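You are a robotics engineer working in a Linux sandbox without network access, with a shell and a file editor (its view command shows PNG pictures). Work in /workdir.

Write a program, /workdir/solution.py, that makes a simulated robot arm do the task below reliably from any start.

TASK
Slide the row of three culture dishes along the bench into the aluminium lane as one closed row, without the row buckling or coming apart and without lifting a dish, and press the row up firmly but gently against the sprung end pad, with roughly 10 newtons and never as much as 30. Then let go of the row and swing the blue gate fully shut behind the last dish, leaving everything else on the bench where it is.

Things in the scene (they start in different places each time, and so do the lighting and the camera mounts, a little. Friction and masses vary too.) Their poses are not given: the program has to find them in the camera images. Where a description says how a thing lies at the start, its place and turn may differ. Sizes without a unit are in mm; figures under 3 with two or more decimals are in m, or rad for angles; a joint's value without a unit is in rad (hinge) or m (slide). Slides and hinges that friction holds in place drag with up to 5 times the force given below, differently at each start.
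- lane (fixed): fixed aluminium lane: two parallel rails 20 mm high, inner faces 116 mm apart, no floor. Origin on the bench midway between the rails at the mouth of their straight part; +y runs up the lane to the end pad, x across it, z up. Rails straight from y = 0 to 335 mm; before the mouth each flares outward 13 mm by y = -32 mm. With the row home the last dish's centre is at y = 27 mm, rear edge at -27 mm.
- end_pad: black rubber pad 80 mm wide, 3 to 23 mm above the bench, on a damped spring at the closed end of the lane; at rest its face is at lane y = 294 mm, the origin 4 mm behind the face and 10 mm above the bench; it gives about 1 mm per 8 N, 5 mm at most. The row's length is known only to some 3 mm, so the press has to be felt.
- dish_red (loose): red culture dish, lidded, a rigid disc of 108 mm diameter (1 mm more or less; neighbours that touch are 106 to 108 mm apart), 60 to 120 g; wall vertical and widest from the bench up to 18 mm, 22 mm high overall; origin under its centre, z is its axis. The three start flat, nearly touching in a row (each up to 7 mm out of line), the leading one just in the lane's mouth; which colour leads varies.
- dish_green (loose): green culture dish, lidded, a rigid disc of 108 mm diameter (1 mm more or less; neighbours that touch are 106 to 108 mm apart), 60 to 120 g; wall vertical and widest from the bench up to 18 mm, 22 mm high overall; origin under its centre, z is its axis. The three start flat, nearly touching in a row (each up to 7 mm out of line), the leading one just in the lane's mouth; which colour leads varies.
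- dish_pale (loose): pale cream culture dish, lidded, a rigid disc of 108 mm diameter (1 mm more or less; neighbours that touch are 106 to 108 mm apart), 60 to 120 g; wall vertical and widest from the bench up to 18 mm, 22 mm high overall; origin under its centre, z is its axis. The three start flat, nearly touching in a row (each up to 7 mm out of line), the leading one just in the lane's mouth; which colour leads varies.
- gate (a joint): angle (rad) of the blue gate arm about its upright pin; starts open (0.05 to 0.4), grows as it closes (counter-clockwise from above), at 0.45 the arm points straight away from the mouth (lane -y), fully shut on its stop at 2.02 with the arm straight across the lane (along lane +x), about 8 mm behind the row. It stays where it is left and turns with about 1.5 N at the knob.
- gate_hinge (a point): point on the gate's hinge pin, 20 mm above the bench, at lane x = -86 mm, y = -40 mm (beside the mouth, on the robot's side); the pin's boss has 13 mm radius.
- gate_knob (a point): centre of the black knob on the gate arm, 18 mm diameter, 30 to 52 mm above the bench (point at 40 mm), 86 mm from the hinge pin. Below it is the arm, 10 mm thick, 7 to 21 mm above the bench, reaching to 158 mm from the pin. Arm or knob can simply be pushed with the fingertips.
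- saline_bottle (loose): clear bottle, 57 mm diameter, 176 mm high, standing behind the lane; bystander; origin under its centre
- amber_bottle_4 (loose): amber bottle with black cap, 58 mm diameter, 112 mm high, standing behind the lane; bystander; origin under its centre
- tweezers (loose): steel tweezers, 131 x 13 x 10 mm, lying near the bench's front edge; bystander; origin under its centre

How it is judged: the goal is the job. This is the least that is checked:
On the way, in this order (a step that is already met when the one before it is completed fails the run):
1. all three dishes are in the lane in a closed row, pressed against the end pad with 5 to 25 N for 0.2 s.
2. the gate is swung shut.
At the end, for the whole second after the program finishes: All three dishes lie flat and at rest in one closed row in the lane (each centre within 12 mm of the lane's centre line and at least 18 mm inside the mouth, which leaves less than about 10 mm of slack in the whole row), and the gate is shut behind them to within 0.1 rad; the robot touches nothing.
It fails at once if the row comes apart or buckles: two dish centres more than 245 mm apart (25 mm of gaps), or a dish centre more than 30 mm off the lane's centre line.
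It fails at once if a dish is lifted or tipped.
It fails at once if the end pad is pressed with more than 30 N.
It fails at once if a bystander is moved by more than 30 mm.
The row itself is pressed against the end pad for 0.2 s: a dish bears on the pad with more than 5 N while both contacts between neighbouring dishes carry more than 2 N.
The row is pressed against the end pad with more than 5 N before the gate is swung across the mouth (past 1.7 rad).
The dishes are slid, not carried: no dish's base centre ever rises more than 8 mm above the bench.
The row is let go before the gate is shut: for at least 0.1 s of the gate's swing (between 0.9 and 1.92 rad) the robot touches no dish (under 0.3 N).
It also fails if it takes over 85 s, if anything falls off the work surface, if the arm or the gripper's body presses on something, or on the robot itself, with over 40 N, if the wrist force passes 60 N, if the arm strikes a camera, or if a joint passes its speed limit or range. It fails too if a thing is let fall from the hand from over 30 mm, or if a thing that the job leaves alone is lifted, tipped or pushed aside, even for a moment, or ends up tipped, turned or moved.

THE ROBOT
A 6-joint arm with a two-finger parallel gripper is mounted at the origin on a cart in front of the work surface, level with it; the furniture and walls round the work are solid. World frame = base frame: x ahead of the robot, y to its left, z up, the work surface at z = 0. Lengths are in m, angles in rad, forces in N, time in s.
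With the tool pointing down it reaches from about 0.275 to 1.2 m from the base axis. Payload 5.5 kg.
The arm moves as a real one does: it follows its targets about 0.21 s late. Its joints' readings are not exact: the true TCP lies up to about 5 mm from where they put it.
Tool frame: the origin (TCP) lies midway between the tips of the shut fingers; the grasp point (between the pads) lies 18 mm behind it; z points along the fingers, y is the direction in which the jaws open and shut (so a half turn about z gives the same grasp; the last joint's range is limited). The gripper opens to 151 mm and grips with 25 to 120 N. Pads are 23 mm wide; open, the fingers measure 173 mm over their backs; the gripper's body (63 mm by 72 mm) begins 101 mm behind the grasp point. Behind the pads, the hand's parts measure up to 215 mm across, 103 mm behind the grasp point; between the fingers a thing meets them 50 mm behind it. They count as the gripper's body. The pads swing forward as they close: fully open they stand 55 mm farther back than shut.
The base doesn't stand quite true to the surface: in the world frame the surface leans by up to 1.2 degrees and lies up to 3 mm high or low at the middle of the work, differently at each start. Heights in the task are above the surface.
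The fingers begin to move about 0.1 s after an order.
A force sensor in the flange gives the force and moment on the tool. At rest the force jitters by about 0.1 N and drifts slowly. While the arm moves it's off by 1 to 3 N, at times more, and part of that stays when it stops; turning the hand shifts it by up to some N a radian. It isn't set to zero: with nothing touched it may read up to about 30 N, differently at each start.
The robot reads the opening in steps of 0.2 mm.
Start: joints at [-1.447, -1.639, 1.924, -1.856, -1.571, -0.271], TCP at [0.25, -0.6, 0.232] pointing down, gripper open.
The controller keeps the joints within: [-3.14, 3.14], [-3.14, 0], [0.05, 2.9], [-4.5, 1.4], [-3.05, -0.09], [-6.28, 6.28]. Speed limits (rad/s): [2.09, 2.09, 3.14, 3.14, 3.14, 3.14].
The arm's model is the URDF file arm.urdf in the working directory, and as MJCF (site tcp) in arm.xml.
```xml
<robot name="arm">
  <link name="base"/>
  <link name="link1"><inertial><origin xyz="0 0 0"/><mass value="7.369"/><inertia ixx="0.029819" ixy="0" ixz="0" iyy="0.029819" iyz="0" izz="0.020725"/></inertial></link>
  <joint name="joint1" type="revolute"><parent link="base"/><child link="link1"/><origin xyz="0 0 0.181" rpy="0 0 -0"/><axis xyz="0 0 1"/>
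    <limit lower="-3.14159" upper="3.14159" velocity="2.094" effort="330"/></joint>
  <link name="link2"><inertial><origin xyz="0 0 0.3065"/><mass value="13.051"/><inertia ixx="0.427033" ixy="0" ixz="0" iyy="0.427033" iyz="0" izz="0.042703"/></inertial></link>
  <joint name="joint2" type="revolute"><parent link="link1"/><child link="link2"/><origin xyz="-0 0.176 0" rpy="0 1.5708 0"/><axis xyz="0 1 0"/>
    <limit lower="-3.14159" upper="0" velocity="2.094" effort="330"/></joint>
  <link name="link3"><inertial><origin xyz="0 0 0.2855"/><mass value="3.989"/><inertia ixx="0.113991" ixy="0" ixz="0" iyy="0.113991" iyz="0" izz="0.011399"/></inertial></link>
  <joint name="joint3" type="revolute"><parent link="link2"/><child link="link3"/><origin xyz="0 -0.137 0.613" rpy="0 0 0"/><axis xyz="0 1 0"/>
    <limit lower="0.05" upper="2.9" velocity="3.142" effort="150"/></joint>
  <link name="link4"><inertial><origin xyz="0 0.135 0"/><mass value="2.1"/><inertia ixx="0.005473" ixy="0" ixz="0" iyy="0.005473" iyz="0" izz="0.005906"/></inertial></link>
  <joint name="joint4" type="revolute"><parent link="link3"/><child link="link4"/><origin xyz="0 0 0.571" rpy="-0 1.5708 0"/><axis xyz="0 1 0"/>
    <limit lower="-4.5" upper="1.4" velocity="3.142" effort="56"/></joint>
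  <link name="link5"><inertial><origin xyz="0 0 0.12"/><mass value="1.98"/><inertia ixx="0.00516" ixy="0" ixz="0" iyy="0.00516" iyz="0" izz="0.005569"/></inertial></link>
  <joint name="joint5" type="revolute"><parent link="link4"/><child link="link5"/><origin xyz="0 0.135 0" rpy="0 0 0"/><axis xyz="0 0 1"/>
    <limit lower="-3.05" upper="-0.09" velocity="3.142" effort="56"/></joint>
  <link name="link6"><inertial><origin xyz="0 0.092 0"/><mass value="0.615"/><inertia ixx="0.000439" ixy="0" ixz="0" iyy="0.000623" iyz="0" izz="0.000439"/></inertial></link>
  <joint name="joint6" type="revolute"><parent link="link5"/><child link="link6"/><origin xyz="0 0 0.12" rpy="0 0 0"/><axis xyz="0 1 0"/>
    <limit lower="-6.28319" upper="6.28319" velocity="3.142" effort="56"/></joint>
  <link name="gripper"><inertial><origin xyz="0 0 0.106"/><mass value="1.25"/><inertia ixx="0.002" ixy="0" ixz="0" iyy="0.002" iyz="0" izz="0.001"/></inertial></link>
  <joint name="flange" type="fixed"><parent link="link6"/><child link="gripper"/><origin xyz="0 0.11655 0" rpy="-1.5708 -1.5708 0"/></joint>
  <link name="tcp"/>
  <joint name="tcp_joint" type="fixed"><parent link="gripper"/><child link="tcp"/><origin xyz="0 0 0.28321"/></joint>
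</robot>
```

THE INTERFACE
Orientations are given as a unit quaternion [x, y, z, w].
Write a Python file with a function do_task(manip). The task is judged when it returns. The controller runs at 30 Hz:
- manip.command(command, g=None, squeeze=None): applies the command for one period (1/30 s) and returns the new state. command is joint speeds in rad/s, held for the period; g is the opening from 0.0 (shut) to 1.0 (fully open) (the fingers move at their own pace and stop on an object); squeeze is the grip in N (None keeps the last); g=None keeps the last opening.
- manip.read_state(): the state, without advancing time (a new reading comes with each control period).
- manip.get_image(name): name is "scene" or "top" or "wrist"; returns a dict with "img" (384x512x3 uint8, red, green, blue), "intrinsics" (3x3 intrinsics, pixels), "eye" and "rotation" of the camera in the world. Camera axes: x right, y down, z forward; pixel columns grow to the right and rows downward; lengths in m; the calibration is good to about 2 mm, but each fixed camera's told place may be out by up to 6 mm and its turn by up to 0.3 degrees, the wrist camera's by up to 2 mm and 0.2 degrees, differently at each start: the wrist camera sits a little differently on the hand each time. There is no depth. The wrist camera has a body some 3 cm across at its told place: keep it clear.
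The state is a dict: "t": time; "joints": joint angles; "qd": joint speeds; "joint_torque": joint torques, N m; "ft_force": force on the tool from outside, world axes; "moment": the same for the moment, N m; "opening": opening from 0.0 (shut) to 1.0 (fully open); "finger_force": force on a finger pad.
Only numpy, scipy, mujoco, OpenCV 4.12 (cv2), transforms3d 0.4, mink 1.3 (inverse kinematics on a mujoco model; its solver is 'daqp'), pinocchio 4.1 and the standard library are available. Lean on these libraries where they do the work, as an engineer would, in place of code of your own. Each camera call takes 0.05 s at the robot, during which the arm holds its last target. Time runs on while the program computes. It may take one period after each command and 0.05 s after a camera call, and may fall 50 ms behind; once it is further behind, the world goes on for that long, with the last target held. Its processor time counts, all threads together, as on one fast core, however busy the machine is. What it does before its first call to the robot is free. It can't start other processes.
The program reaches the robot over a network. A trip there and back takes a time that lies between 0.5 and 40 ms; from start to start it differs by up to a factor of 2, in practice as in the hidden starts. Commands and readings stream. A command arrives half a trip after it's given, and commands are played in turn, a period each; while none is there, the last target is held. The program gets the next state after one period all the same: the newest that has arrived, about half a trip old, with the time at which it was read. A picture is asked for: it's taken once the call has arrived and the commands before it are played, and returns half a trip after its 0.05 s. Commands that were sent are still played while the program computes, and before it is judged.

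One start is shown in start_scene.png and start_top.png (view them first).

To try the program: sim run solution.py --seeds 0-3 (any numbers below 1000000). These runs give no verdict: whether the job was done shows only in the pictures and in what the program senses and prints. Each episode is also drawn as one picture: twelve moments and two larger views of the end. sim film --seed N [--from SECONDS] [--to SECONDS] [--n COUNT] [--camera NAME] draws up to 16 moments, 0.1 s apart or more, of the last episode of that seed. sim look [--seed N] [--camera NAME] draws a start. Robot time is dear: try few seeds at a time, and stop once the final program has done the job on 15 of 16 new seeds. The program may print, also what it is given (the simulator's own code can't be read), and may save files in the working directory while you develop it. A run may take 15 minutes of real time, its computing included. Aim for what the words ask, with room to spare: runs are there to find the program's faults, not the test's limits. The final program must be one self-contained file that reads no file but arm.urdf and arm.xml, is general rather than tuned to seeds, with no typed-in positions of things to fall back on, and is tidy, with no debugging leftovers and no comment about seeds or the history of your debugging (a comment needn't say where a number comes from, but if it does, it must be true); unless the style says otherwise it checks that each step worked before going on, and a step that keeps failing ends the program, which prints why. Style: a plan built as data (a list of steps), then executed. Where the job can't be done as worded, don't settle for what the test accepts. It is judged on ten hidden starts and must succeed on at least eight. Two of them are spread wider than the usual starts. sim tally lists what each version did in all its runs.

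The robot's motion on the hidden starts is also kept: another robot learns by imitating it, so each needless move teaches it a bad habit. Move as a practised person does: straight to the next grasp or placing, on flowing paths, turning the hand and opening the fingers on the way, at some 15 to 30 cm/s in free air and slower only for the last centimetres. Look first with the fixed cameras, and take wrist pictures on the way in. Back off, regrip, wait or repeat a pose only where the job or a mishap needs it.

View /workdir/start_scene.png

View /workdir/start_top.png

```bash
cd /workdir; ls -la; cat arm.xml; sim --help; nproc; python -c "import matplotlib; print('mpl')"
```

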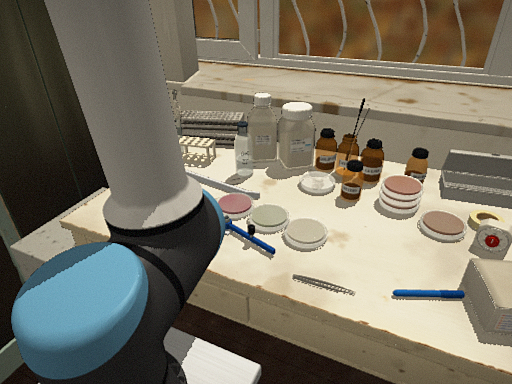

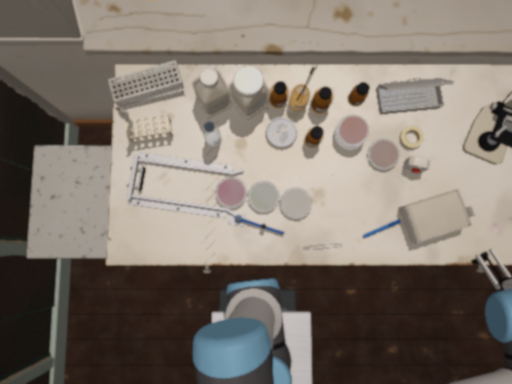

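```text
total 584
drwxr-xr-x  3 agent agent   4096 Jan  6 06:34 .
drwxr-xr-x 23 root  root    4096 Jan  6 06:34 ..
-rw-r--r--  1 agent agent   2863 Jan  1  1970 arm.urdf
-rw-r--r--  1 agent agent   1917 Jan  1  1970 arm.xml
drwxr-xr-x  2 agent agent   4096 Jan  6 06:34 pics
-rw-r--r--  1 agent agent 361074 Jan  1  1970 start_scene.png
-rw-r--r--  1 agent agent 210573 Jan  1  1970 start_top.png
<mujoco model="arm">
  <compiler angle="radian" eulerseq="XYZ"/>
  <worldbody>
    <body name="link1" pos="0 0 0.181" euler="0 0 -0">
      <joint name="joint1" axis="0 0 1" range="-3.14159 3.14159" armature="7.42"/>
      <inertial pos="0 0 0" mass="7.369" fullinertia="0.029819 0.029819 0.020725 0 0 0"/>
      <body name="link2" pos="-0 0.176 0" euler="0 1.5708 0">
        <joint name="joint2" axis="0 1 0" range="-3.14159 0" armature="7.43"/>
        <inertial pos="0 0 0.3065" mass="13.051" fullinertia="0.427033 0.427033 0.042703 0 0 0"/>
        <body name="link3" pos="0 -0.137 0.613" euler="0 0 0">
          <joint name="joint3" axis="0 1 0" range="0.05 2.9" armature="2.79"/>
          <inertial pos="0 0 0.2855" mass="3.989" fullinertia="0.113991 0.113991 0.011399 0 0 0"/>
          <body name="link4" pos="0 0 0.571" euler="-0 1.5708 0">
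            <joint name="joint4" axis="0 1 0" range="-4.5 1.4" armature="0.85"/>
            <inertial pos="0 0.135 0" mass="2.1" fullinertia="0.005473 0.005473 0.005906 0 0 0"/>
            <body name="link5" pos="0 0.135 0" euler="0 0 0">
              <joint name="joint5" axis="0 0 1" range="-3.05 -0.09" armature="0.842"/>
              <inertial pos="0 0 0.12" mass="1.98" fullinertia="0.00516 0.00516 0.005569 0 0 0"/>
              <body name="link6" pos="0 0 0.12" euler="0 0 0">
                <joint name="joint6" axis="0 1 0" range="-6.28319 6.28319" armature="0.833"/>
                <inertial pos="0 0.092 0" mass="0.615" fullinertia="0.000439 0.000623 0.000439 0 0 0"/>
                <body name="gripper" pos="0 0.11655 0" euler="-1.5708 -1.5708 0">
                  <inertial pos="0 0 0.106" mass="1.25" diaginertia="0.002 0.002 0.001"/>
                  <site name="tcp" pos="0 0 0.28321"/>
                </body>
              </body>
            </body>
          </body>
        </body>
      </body>
    </body>
  </worldbody>
</mujoco>usage: sim [-h] {run,look,film,tally} ...

positional arguments:
  {run,look,film,tally}

options:
  -h, --help            show this help message and exit
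4
Traceback (most recent call last):
  File "<string>", line 1, in <module>
    import matplotlib; print('mpl')
    ^^^^^^^^^^^^^^^^^
ModuleNotFoundError: No module named 'matplotlib'
```

```bash
cd /workdir; sim run --help; sim look --help; sim film --help; ls pics
cat > grab.py <<'E'
import numpy as np, pickle, os, cv2, glob
def do_task(manip):
    d={n:manip.get_image(n) for n in ("scene","top","wrist")}
    d['state']=manip.read_state()
    os.makedirs('data',exist_ok=True)
    k=len(glob.glob('data/s_*.pkl'))
    h=int(abs(d['top']['eye'][0]*1e7))%100000
    pickle.dump(d,open(f'data/s_{h}.pkl','wb'))
    print(h)
    for n in ("scene","top","wrist"):
        print(n,np.round(d[n]['intrinsics'],1).tolist(),np.round(d[n]['eye'],3),np.round(d[n]['rotation'],3).tolist())
    print(d['state'])
E
sim run grab.py --seeds 0-1
```

```text
usage: sim run [-h] [--seeds SEEDS] [--film] program

positional arguments:
  program

options:
  -h, --help     show this help message and exit
  --seeds SEEDS
  --film
usage: sim look [-h] [--seed SEED] [--camera CAMERA]

options:
  -h, --help       show this help message and exit
  --seed SEED
  --camera CAMERA
usage: sim film [-h] [--seed SEED] [--from START] [--to STOP] [--n N]
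                [--camera CAMERA]

options:
  -h, --help       show this help message and exit
  --seed SEED
  --from START
  --to STOP
  --n N
  --camera CAMERA
seed 0: ran (1.45 s)
  peaks (forces smoothed over 0.04 s; joint_speed as a share of its limit): {'wrist_N': 0.03, 'joint_speed': 0.0}
  printed:
    88409
    scene [[362.9, 0.0, 252.8], [0.0, 362.9, 193.8], [0.0, 0.0, 1.0]] [-0.19  -0.338  0.565] [0.737, -0.472, 0.242, -0.418]
    top [[452.6, 0.0, 250.7], [0.0, 452.6, 184.3], [0.0, 0.0, 1.0]] [0.359 0.051 1.491] [0.706, -0.705, 0.044, -0.051]
    wrist [[310.7, 0.0, 250.5], [0.0, 310.7, 189.6], [0.0, 0.0, 1.0]] [ 0.28  -0.68   0.456] [-0.193, 0.968, 0.157, -0.031]
    {'t': 0.15, 'joints': array([-1.44700165, -1.63870019,  1.92420056, -1.85629946, -1.57080299,
           -0.27100264]), 'qd': array([ 3.37017373e-05, -2.83691189e-04,  1.41081039e-04, -8.51020297e-05,
            1.45672461e-03, -8.20915564e-04]), 'joint_torque': array([-4.72405241e-01, -3.95087056e+01, -4.72834428e+01, -4.50257303e+00,
            8.27744149e-03,  4.42170298e-03]), 'ft_force': array([ 2.61142337,  4.41172345, -7.22201867]), 'moment': array([ 0.13845308, -0.0122632 ,  0.03655607]), 'finger_force': 0.0, 'opening': 1.0001923076923076}
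seed 1: ran (1.45 s)
  peaks (forces smoothed over 0.04 s; joint_speed as a share of its limit): {'wrist_N': 0.04, 'joint_speed': 0.0}
  printed:
    26892
    scene [[362.9, 0.0, 252.8], [0.0, 362.9, 193.8], [0.0, 0.0, 1.0]] [-0.164 -0.312  0.581] [0.747, -0.463, 0.246, -0.409]
    top [[452.6, 0.0, 250.7], [0.0, 452.6, 184.3], [0.0, 0.0, 1.0]] [0.383 0.058 1.486] [-0.7, 0.713, -0.036, 0.032]
    wrist [[310.7, 0.0, 250.5], [0.0, 310.7, 189.6], [0.0, 0.0, 1.0]] [ 0.28  -0.68   0.456] [-0.193, 0.968, 0.157, -0.031]
    {'t': 0.15, 'joints': array([-1.44699854, -1.63870072,  1.92419995, -1.85630092, -1.5707985 ,
           -0.27099967]), 'qd': array([-3.71584277e-05,  5.74054949e-04, -4.51267069e-04,  4.16756234e-04,
           -5.54260500e-04, -5.04258884e-05]), 'joint_torque': array([ 6.79521584e-01, -4.03343099e+01, -4.71532925e+01, -4.49150288e+00,
            8.39426842e-02, -2.39406369e-02]), 'ft_force': array([ 0.54047172, -4.66550454, -1.81983582]), 'moment': array([0.00721238, 0.00107831, 0.00132148]), 'finger_force': 0.0, 'opening': 1.0001923076923076}
2 run
```

```bash
cd /workdir; sim look --seed 2 --camera top;sim look --seed 2 --camera wrist; sim look --seed 3; ls pics; sim run grab.py --seeds 2-13 | grep -E "seed|^    [0-9]|top|scene"
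```

```text
picture: /workdir/pics/look_1.png
picture: /workdir/pics/look_2.png
picture: /workdir/pics/look_3.png
look_1.png
look_2.png
look_3.png
seed 2: ran (1.45 s)
    90528
    scene [[362.9, 0.0, 252.8], [0.0, 362.9, 193.8], [0.0, 0.0, 1.0]] [-0.197 -0.339  0.567] [0.744, -0.461, 0.25, -0.414]
    top [[452.6, 0.0, 250.7], [0.0, 452.6, 184.3], [0.0, 0.0, 1.0]] [0.339 0.028 1.511] [-0.695, 0.716, -0.041, 0.054]
seed 3: ran (1.45 s)
    97591
    scene [[362.9, 0.0, 252.8], [0.0, 362.9, 193.8], [0.0, 0.0, 1.0]] [-0.196 -0.323  0.56 ] [0.753, -0.438, 0.261, -0.417]
    top [[452.6, 0.0, 250.7], [0.0, 452.6, 184.3], [0.0, 0.0, 1.0]] [0.33  0.04  1.501] [-0.701, 0.71, -0.046, 0.052]
seed 4: ran (1.45 s)
    77021
    scene [[362.9, 0.0, 252.8], [0.0, 362.9, 193.8], [0.0, 0.0, 1.0]] [-0.171 -0.307  0.604] [0.752, -0.468, 0.246, -0.394]
    top [[452.6, 0.0, 250.7], [0.0, 452.6, 184.3], [0.0, 0.0, 1.0]] [0.378 0.06  1.485] [-0.694, 0.717, -0.048, 0.041]
seed 5: ran (1.45 s)
    52730
    scene [[362.9, 0.0, 252.8], [0.0, 362.9, 193.8], [0.0, 0.0, 1.0]] [-0.183 -0.313  0.561] [0.731, -0.467, 0.255, -0.428]
    top [[452.6, 0.0, 250.7], [0.0, 452.6, 184.3], [0.0, 0.0, 1.0]] [0.335 0.029 1.509] [-0.698, 0.713, -0.045, 0.055]
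seed 6: ran (1.45 s)
    40655
    scene [[362.9, 0.0, 252.8], [0.0, 362.9, 193.8], [0.0, 0.0, 1.0]] [-0.164 -0.305  0.603] [0.742, -0.473, 0.242, -0.408]
    top [[452.6, 0.0, 250.7], [0.0, 452.6, 184.3], [0.0, 0.0, 1.0]] [0.364 0.031 1.516] [0.714, -0.698, 0.038, -0.043]
seed 7: ran (1.45 s)
    55506
    scene [[362.9, 0.0, 252.8], [0.0, 362.9, 193.8], [0.0, 0.0, 1.0]] [-0.209 -0.334  0.552] [0.725, -0.469, 0.262, -0.431]
    top [[452.6, 0.0, 250.7], [0.0, 452.6, 184.3], [0.0, 0.0, 1.0]] [0.346 0.041 1.48 ] [-0.7, 0.711, -0.048, 0.043]
seed 8: ran (1.45 s)
    40389
    scene [[362.9, 0.0, 252.8], [0.0, 362.9, 193.8], [0.0, 0.0, 1.0]] [-0.201 -0.311  0.592] [0.742, -0.462, 0.265, -0.408]
    top [[452.6, 0.0, 250.7], [0.0, 452.6, 184.3], [0.0, 0.0, 1.0]] [0.344 0.064 1.503] [-0.695, 0.715, -0.054, 0.044]
seed 9: ran (1.45 s)
    25911
    scene [[362.9, 0.0, 252.8], [0.0, 362.9, 193.8], [0.0, 0.0, 1.0]] [-0.186 -0.295  0.579] [0.737, -0.476, 0.258, -0.405]
    top [[452.6, 0.0, 250.7], [0.0, 452.6, 184.3], [0.0, 0.0, 1.0]] [0.353 0.061 1.509] [0.709, -0.702, 0.045, -0.048]
seed 10: ran (1.45 s)
    79310
    scene [[362.9, 0.0, 252.8], [0.0, 362.9, 193.8], [0.0, 0.0, 1.0]] [-0.195 -0.314  0.574] [0.744, -0.46, 0.26, -0.409]
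    top [[452.6, 0.0, 250.7], [0.0, 452.6, 184.3], [0.0, 0.0, 1.0]] [0.368 0.04  1.518] [-0.696, 0.716, -0.042, 0.04]
seed 11: ran (1.45 s)
    41177
    scene [[362.9, 0.0, 252.8], [0.0, 362.9, 193.8], [0.0, 0.0, 1.0]] [-0.207 -0.304  0.581] [0.754, -0.449, 0.259, -0.404]
    top [[452.6, 0.0, 250.7], [0.0, 452.6, 184.3], [0.0, 0.0, 1.0]] [0.324 0.063 1.477] [0.709, -0.701, 0.058, -0.054]
seed 12: ran (1.45 s)
    94323
    scene [[362.9, 0.0, 252.8], [0.0, 362.9, 193.8], [0.0, 0.0, 1.0]] [-0.181 -0.311  0.577] [0.752, -0.456, 0.255, -0.402]
    top [[452.6, 0.0, 250.7], [0.0, 452.6, 184.3], [0.0, 0.0, 1.0]] [0.319 0.062 1.511] [0.714, -0.696, 0.058, -0.049]
seed 13: ran (1.45 s)
    57921
    scene [[362.9, 0.0, 252.8], [0.0, 362.9, 193.8], [0.0, 0.0, 1.0]] [-0.179 -0.316  0.575] [0.749, -0.462, 0.252, -0.402]
    top [[452.6, 0.0, 250.7], [0.0, 452.6, 184.3], [0.0, 0.0, 1.0]] [0.376 0.033 1.492] [-0.699, 0.713, -0.031, 0.045]
```

```bash
cd /workdir; cat > mont.py <<'E'
import pickle,glob,cv2,numpy as np
from scipy.spatial.transform import Rotation as R
ids=[88409,26892,90528,97591,77021,52730,40655,55506,40389,25911,79310,41177,94323,57921]
def rect(c,z=0.02,x=(0.25,0.95),y=(-0.4,0.7),s=0.002):
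    X,Y=np.meshgrid(np.arange(x[1],x[0],-s),np.arange(y[1],y[0],-s),indexing='ij')
    P=(np.stack([X,Y,X*0+z],-1)-c['eye'])@R.from_quat(c['rotation']).as_matrix()
    u=P@np.array(c['intrinsics']).T;u=(u[...,:2]/u[...,2:]).astype('f4')
    return cv2.remap(c['img'][...,::-1],u[...,0],u[...,1],cv2.INTER_CUBIC)
if __name__=='__main__':
    L=[rect(pickle.load(open(f'data/s_{i}.pkl','rb'))['top']) for i in ids[:12]]
    cv2.imwrite('m.png',np.vstack([np.hstack(L[i:i+3]) for i in range(0,12,3)]))
    d=pickle.load(open(f'data/s_{ids[0]}.pkl','rb'))
    cv2.imwrite('m2.png',rect(d['top'],x=(0.3,0.8),y=(-0.2,0.6),s=0.0006))
E
python mont.py
```

View /workdir/m.png

View /workdir/m2.png

View /workdir/pics/look_2.png

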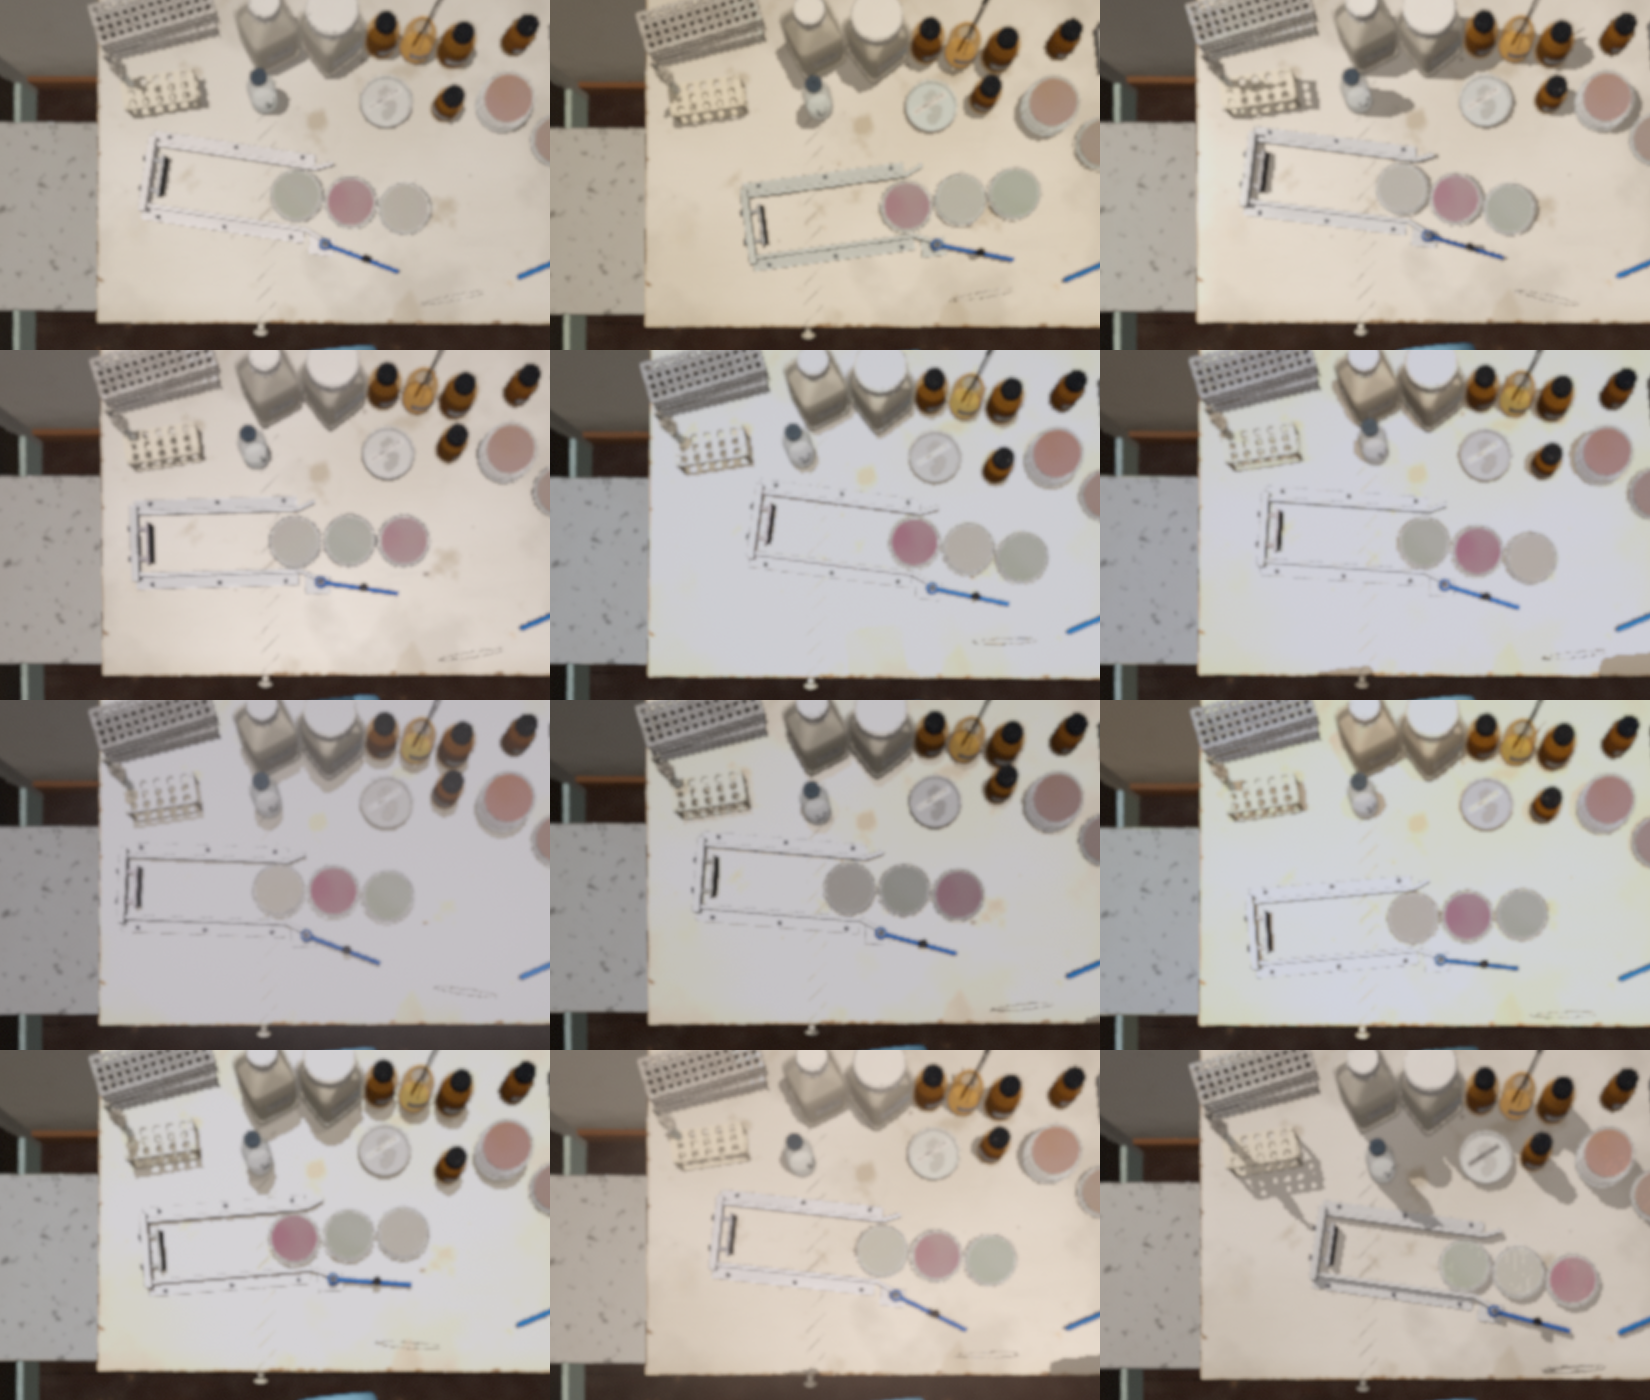

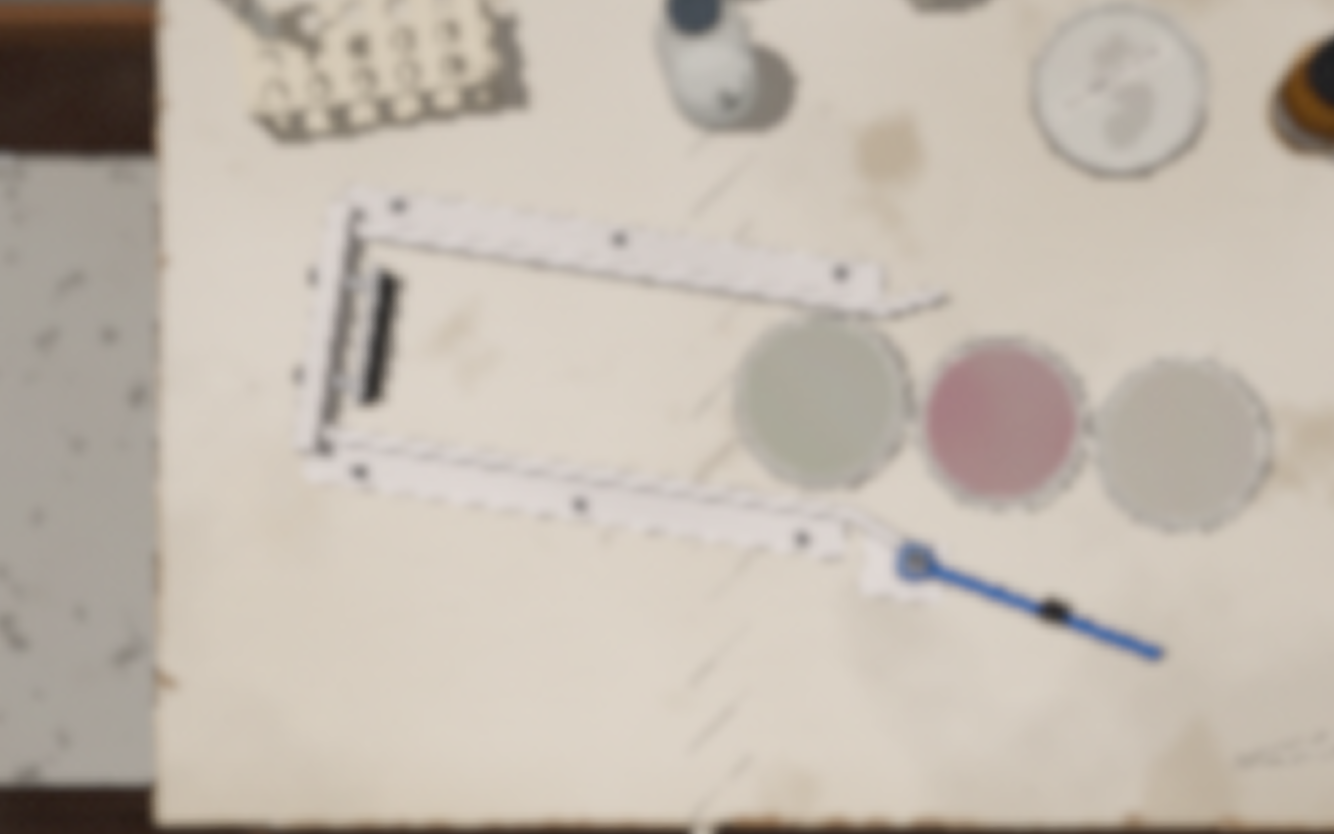

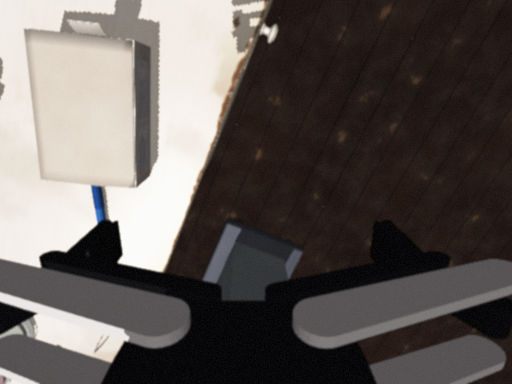

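```bash
cd /workdir; cat > coarse.py <<'E'
import numpy as np, cv2, mujoco, mink
from scipy.spatial.transform import Rotation as R
from scipy.ndimage import map_coordinates
class View:
    def __init__(s,c):
        s.img=c['img'].astype('f4'); s.K=np.array(c['intrinsics']); s.eye=np.array(c['eye']); s.R=R.from_quat(c['rotation']).as_matrix()
    def project(s,P):
        u=((P-s.eye)@s.R)@s.K.T
        return u[...,:2]/u[...,2:]
    def back(s,u,z):
        d=np.c_[u,np.ones(len(u))]@np.linalg.inv(s.K).T@s.R.T
        return s.eye+d*((z-s.eye[2])/d[:,2:])
    def sample(s,P):
        u=s.project(P).astype('f4'); sh=u.shape[:-1]; u=u.reshape(-1,sh[-1],2)
        return cv2.remap(s.img,u[...,0],u[...,1],cv2.INTER_LINEAR).reshape(*sh,3)
def rot(a): return np.array([[np.cos(a),-np.sin(a),0],[np.sin(a),np.cos(a),0],[0,0,1]])
def coarse(v):
    im=v.img; blue=((im[...,2]-im[...,0])>0.25*im[...,2]+5).astype('u1')
    n,lab=cv2.connectedComponents(cv2.dilate(blue,np.ones((7,7),'u1')))
    best=(-1e9,)
    for i in range(1,n):
        yy,xx=np.nonzero((lab==i)&(blue>0))
        if len(xx)<25: continue
        P=v.back(np.c_[xx,yy],0.02); c=P.mean(0); _,_,V=np.linalg.svd(P-c,full_matrices=False)
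        for d in (V[0],-V[0]):
            s=(P-c)@d
            if not 0.14<np.ptp(s)<0.2: continue
            h=c+d*((s.min()+s.max())/2-0.0725)
            for a in np.arange(-0.15,0.65,0.01):
                yaw=np.arctan2(d[1],d[0])+2.02-a
                o=h-rot(yaw)@[-0.086,-0.04,0.02]
                xs=np.linspace(-.035,.035,15)
                for dy in (-.004,0,.004):
                    g=np.stack([np.c_[xs,xs*0+y+dy,xs*0+.02] for y in (.298,.278)])@rot(yaw).T+o
                    k=v.sample(g).mean(-1); sc=(k[1]-k[0]).mean()
                    if sc>best[0]: best=(sc,o,yaw,a)
    return best
class Arm:
    def __init__(s,manip):
        s.m=manip; s.model=mujoco.MjModel.from_xml_path('arm.xml'); s.cfg=mink.Configuration(s.model)
        s.task=mink.FrameTask('tcp','site',1.,1.); s.st=manip.read_state(); s.q=s.st['joints'].copy(); s.log=[]
    def fk(s,q):
        s.cfg.update(q); T=s.cfg.get_transform_frame_to_world('tcp','site'); return T.translation(),T.rotation().as_matrix()
    def step(s,p,Rm,g=None):
        s.cfg.update(s.q); s.task.set_target(mink.SE3.from_rotation_and_translation(mink.SO3.from_matrix(Rm),p))
        for _ in range(2): s.cfg.integrate_inplace(mink.solve_ik(s.cfg,[s.task],1.,'daqp',1e-9),1.)
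        v=np.clip((s.cfg.q-s.q)*30,-2,2); s.q=s.q+v/30; s.st=s.m.command(v,g)
        s.log.append(np.r_[s.st['t'],p,s.fk(s.st['joints'])[0],s.st['ft_force'],s.st['opening']])
if __name__=='__main__':
    import pickle,mont
    for i in mont.ids:
        d=pickle.load(open(f'data/s_{i}.pkl','rb')); print(coarse(View(d['top'])))
    class M:
        def read_state(s): return d['state']
    a=Arm(M()); p,Rm=a.fk(a.q); print(p,Rm); w=View(d['wrist']); print((w.eye-p)@Rm, Rm.T@w.R)
E
python coarse.py
```

```text
(np.float32(128.7485), array([5.50028039e-01, 7.18069124e-02, 1.73472348e-17]), np.float64(-0.13091826901832074), np.float64(0.22000000000000033))
(np.float32(114.486496), array([ 5.40602594e-01, -2.22775368e-02,  1.73472348e-17]), np.float64(0.1237968509476238), np.float64(0.14000000000000026))
(np.float32(16.75597), array([ 2.10549431e-01, -1.21956830e-01, -1.28369537e-16]), np.float64(3.7806325007838897), np.float64(-0.08999999999999994))
(np.float32(145.65576), array([5.69706622e-01, 9.98047876e-02, 1.73472348e-17]), np.float64(0.030878812049502158), np.float64(0.28000000000000036))
(np.float32(119.43876), array([ 5.63539056e-01, -3.41497418e-02,  1.73472348e-17]), np.float64(-0.12447390055855256), np.float64(0.38000000000000045))
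(np.float32(123.5667), array([5.67666874e-01, 4.73486922e-02, 1.73472348e-17]), np.float64(-0.06217535918441844), np.float64(0.23000000000000034))
(np.float32(103.1125), array([5.63894278e-01, 1.19298120e-01, 1.73472348e-17]), np.float64(-0.020671412259088445), np.float64(0.11000000000000024))
(np.float32(132.69533), array([5.71293955e-01, 7.28407959e-02, 1.73472348e-17]), np.float64(-0.07630272621879752), np.float64(0.28000000000000036))
(np.float32(122.85918), array([5.11109211e-01, 6.02676383e-02, 1.73472348e-17]), np.float64(0.10120696019552641), np.float64(0.24000000000000035))
(np.float32(129.57542), array([5.73658583e-01, 8.27318491e-02, 1.73472348e-17]), np.float64(0.08663670644671717), np.float64(0.3000000000000004))
(np.float32(0.97964376), array([ 2.84873325e-01, -8.21938273e-01, -3.46944695e-16]), np.float64(5.236899976595071), np.float64(-0.15))
(np.float32(105.14602), array([ 5.18389873e-01, -5.97276724e-02,  1.73472348e-17]), np.float64(-0.14201762092947712), np.float64(0.3400000000000004))
(np.float32(131.94933), array([5.28599694e-01, 1.24996775e-01, 1.73472348e-17]), np.float64(-0.09194079780507358), np.float64(0.38000000000000045))
(np.float32(15.546592), array([ 2.03669027e-01, -1.25061845e-01, -5.89805982e-17]), np.float64(3.796058956573976), np.float64(-0.10999999999999996))
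[ 0.25000042 -0.6000157   0.23200799] [[ 3.84622470e-01 -9.23073971e-01 -8.03268445e-06]
 [-9.23073971e-01 -3.84622470e-01  4.12839683e-06]
 [-6.90036660e-06  5.82688774e-06 -1.00000000e+00]]
[ 0.08547425  0.00302267 -0.22359677] [[-3.12990152e-04 -9.48718907e-01 -3.16120764e-01]
 [ 9.99999950e-01 -3.10008566e-04 -5.97213167e-05]
 [-4.13414024e-05 -3.16120767e-01  9.48718957e-01]]
```

```bash
cd /workdir; cat > dev1.py <<'E'
exec(open('coarse.py').read().split("if __name__")[0])
import pickle
def do_task(manip):
    a=Arm(manip); top=manip.get_image('top'); sc,o,yaw,ga=coarse(View(top)); print(sc,o,yaw,ga)
    L=lambda x,y,z:o+rot(yaw)@[x,y,z]
    p,Rm=a.fk(a.q); S=dict(p=p,a=np.arctan2(Rm[1,0],Rm[0,0])); pics=[]; touch=[]
    D=np.diag([1.,-1,-1])
    def snap(n='wrist'): c=manip.get_image(n); pics.append((n,c,dict(a.st)))
    def go(p1,a1,T,g=None,at=()):
        n=int(T*30); p0,a0=S['p'],S['a']
        for i in range(1,n+1):
            u=i/n; u=u*u*(3-2*u); a.step(p0+(p1-p0)*u,rot(a0+(a1-a0)*u)@D,g)
            if i in at: snap()
        S['p'],S['a']=p1,a1
    A=yaw+np.pi/2
    def down():
        go(S['p'],A,.3); f0=a.st['ft_force'][2]
        for i in range(200):
            S['p']=S['p']-[0,0,.008/30]; a.step(S['p'],rot(A)@D)
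            if i==12: f0=a.st['ft_force'][2]
            if i>12 and a.st['ft_force'][2]-f0>3: break
        print('touch',a.st['opening'],a.fk(a.st['joints'])[0],S['p']); go(S['p']+[0,0,.006],A,.3)
    go(L(0,-.29,.2),A,2.2,0.5,at=(45,55)); snap(); go(S['p'],A,.4); snap()
    go(L(0,-.29,.012),A,1.5,at=(12,22,32)); go(S['p'],A,.4); snap(); snap('top'); snap('scene'); down()
    go(S['p']+[0,0,.012],A,.3); go(S['p'],A,1.,0.3); snap(); down()
    go(S['p']+[0,0,.008],A,.3); go(S['p'],A,1.,0.); snap(); down()
    pickle.dump((top,pics,a.log,o,yaw),open('data/dev1.pkl','wb'))
E
sim run dev1.py --seeds 0; python -c "
import pickle,cv2,numpy as np
top,pics,log,o,yaw=pickle.load(open('data/dev1.pkl','rb'))
L=[p[1]['img'][...,::-1] for p in pics]
for p in pics: print(p[0],p[1]['eye'],p[2]['t'],p[2]['opening'],p[1].keys())
cv2.imwrite('m.png',np.vstack([np.hstack(L[i:i+3]) for i in range(0,12,3)]))"
```

View /workdir/m.png

```text
seed 0: ran (16.26 s)
  peaks (forces smoothed over 0.04 s; joint_speed as a share of its limit): {'wrist_N': 40.99, 'joint_speed': 0.4}
  printed:
    128.74501 [5.49896936e-01 7.19061977e-02 1.73472348e-17] -0.13030654977992887 0.22000000000000033
    touch 0.49942307692307697 [ 0.51227094 -0.21566595 -0.00738904] [ 0.51221489 -0.21563521 -0.00906667]
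    touch 0.30019230769230776 [ 0.51228854 -0.21567996 -0.00108861] [ 0.51221489 -0.21563521 -0.0028    ]
    touch 0.0 [ 0.51222166 -0.21563942  0.00242838] [ 0.51221489 -0.21563521  0.0008    ]
seed 0 drawn, picture: /workdir/pics/film_15_0.png
1 run
wrist [ 0.49423781 -0.32131169  0.4354605 ] 1.55 0.49942307692307697 dict_keys(['img', 'intrinsics', 'eye', 'rotation'])
wrist [ 0.51757749 -0.20993895  0.42897351] 1.9333 0.49942307692307697 dict_keys(['img', 'intrinsics', 'eye', 'rotation'])
wrist [ 0.5252441  -0.14415478  0.42455156] 2.35 0.49942307692307697 dict_keys(['img', 'intrinsics', 'eye', 'rotation'])
wrist [ 0.52630339 -0.13155841  0.42361525] 2.8 0.49942307692307697 dict_keys(['img', 'intrinsics', 'eye', 'rotation'])
wrist [ 0.52643578 -0.1313771   0.41206713] 3.25 0.49942307692307697 dict_keys(['img', 'intrinsics', 'eye', 'rotation'])
wrist [ 0.52664783 -0.13155461  0.36758415] 3.6333 0.49942307692307697 dict_keys(['img', 'intrinsics', 'eye', 'rotation'])
wrist [ 0.52672309 -0.13162293  0.30753394] 4.0167 0.49942307692307697 dict_keys(['img', 'intrinsics', 'eye', 'rotation'])
wrist [ 0.52631291 -0.13127591  0.23594738] 4.9 0.49942307692307697 dict_keys(['img', 'intrinsics', 'eye', 'rotation'])
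top [0.35884091 0.05060364 1.49072077] 4.9 0.49942307692307697 dict_keys(['img', 'intrinsics', 'eye', 'rotation'])
scene [-0.18969045 -0.33758054  0.56524524] 4.9 0.49942307692307697 dict_keys(['img', 'intrinsics', 'eye', 'rotation'])
wrist [ 0.52632044 -0.13127931  0.23252706] 9.5917 0.30019230769230776 dict_keys(['img', 'intrinsics', 'eye', 'rotation'])
wrist [ 0.52632041 -0.13127932  0.23479409] 13.0083 0.0 dict_keys(['img', 'intrinsics', 'eye', 'rotation'])
```

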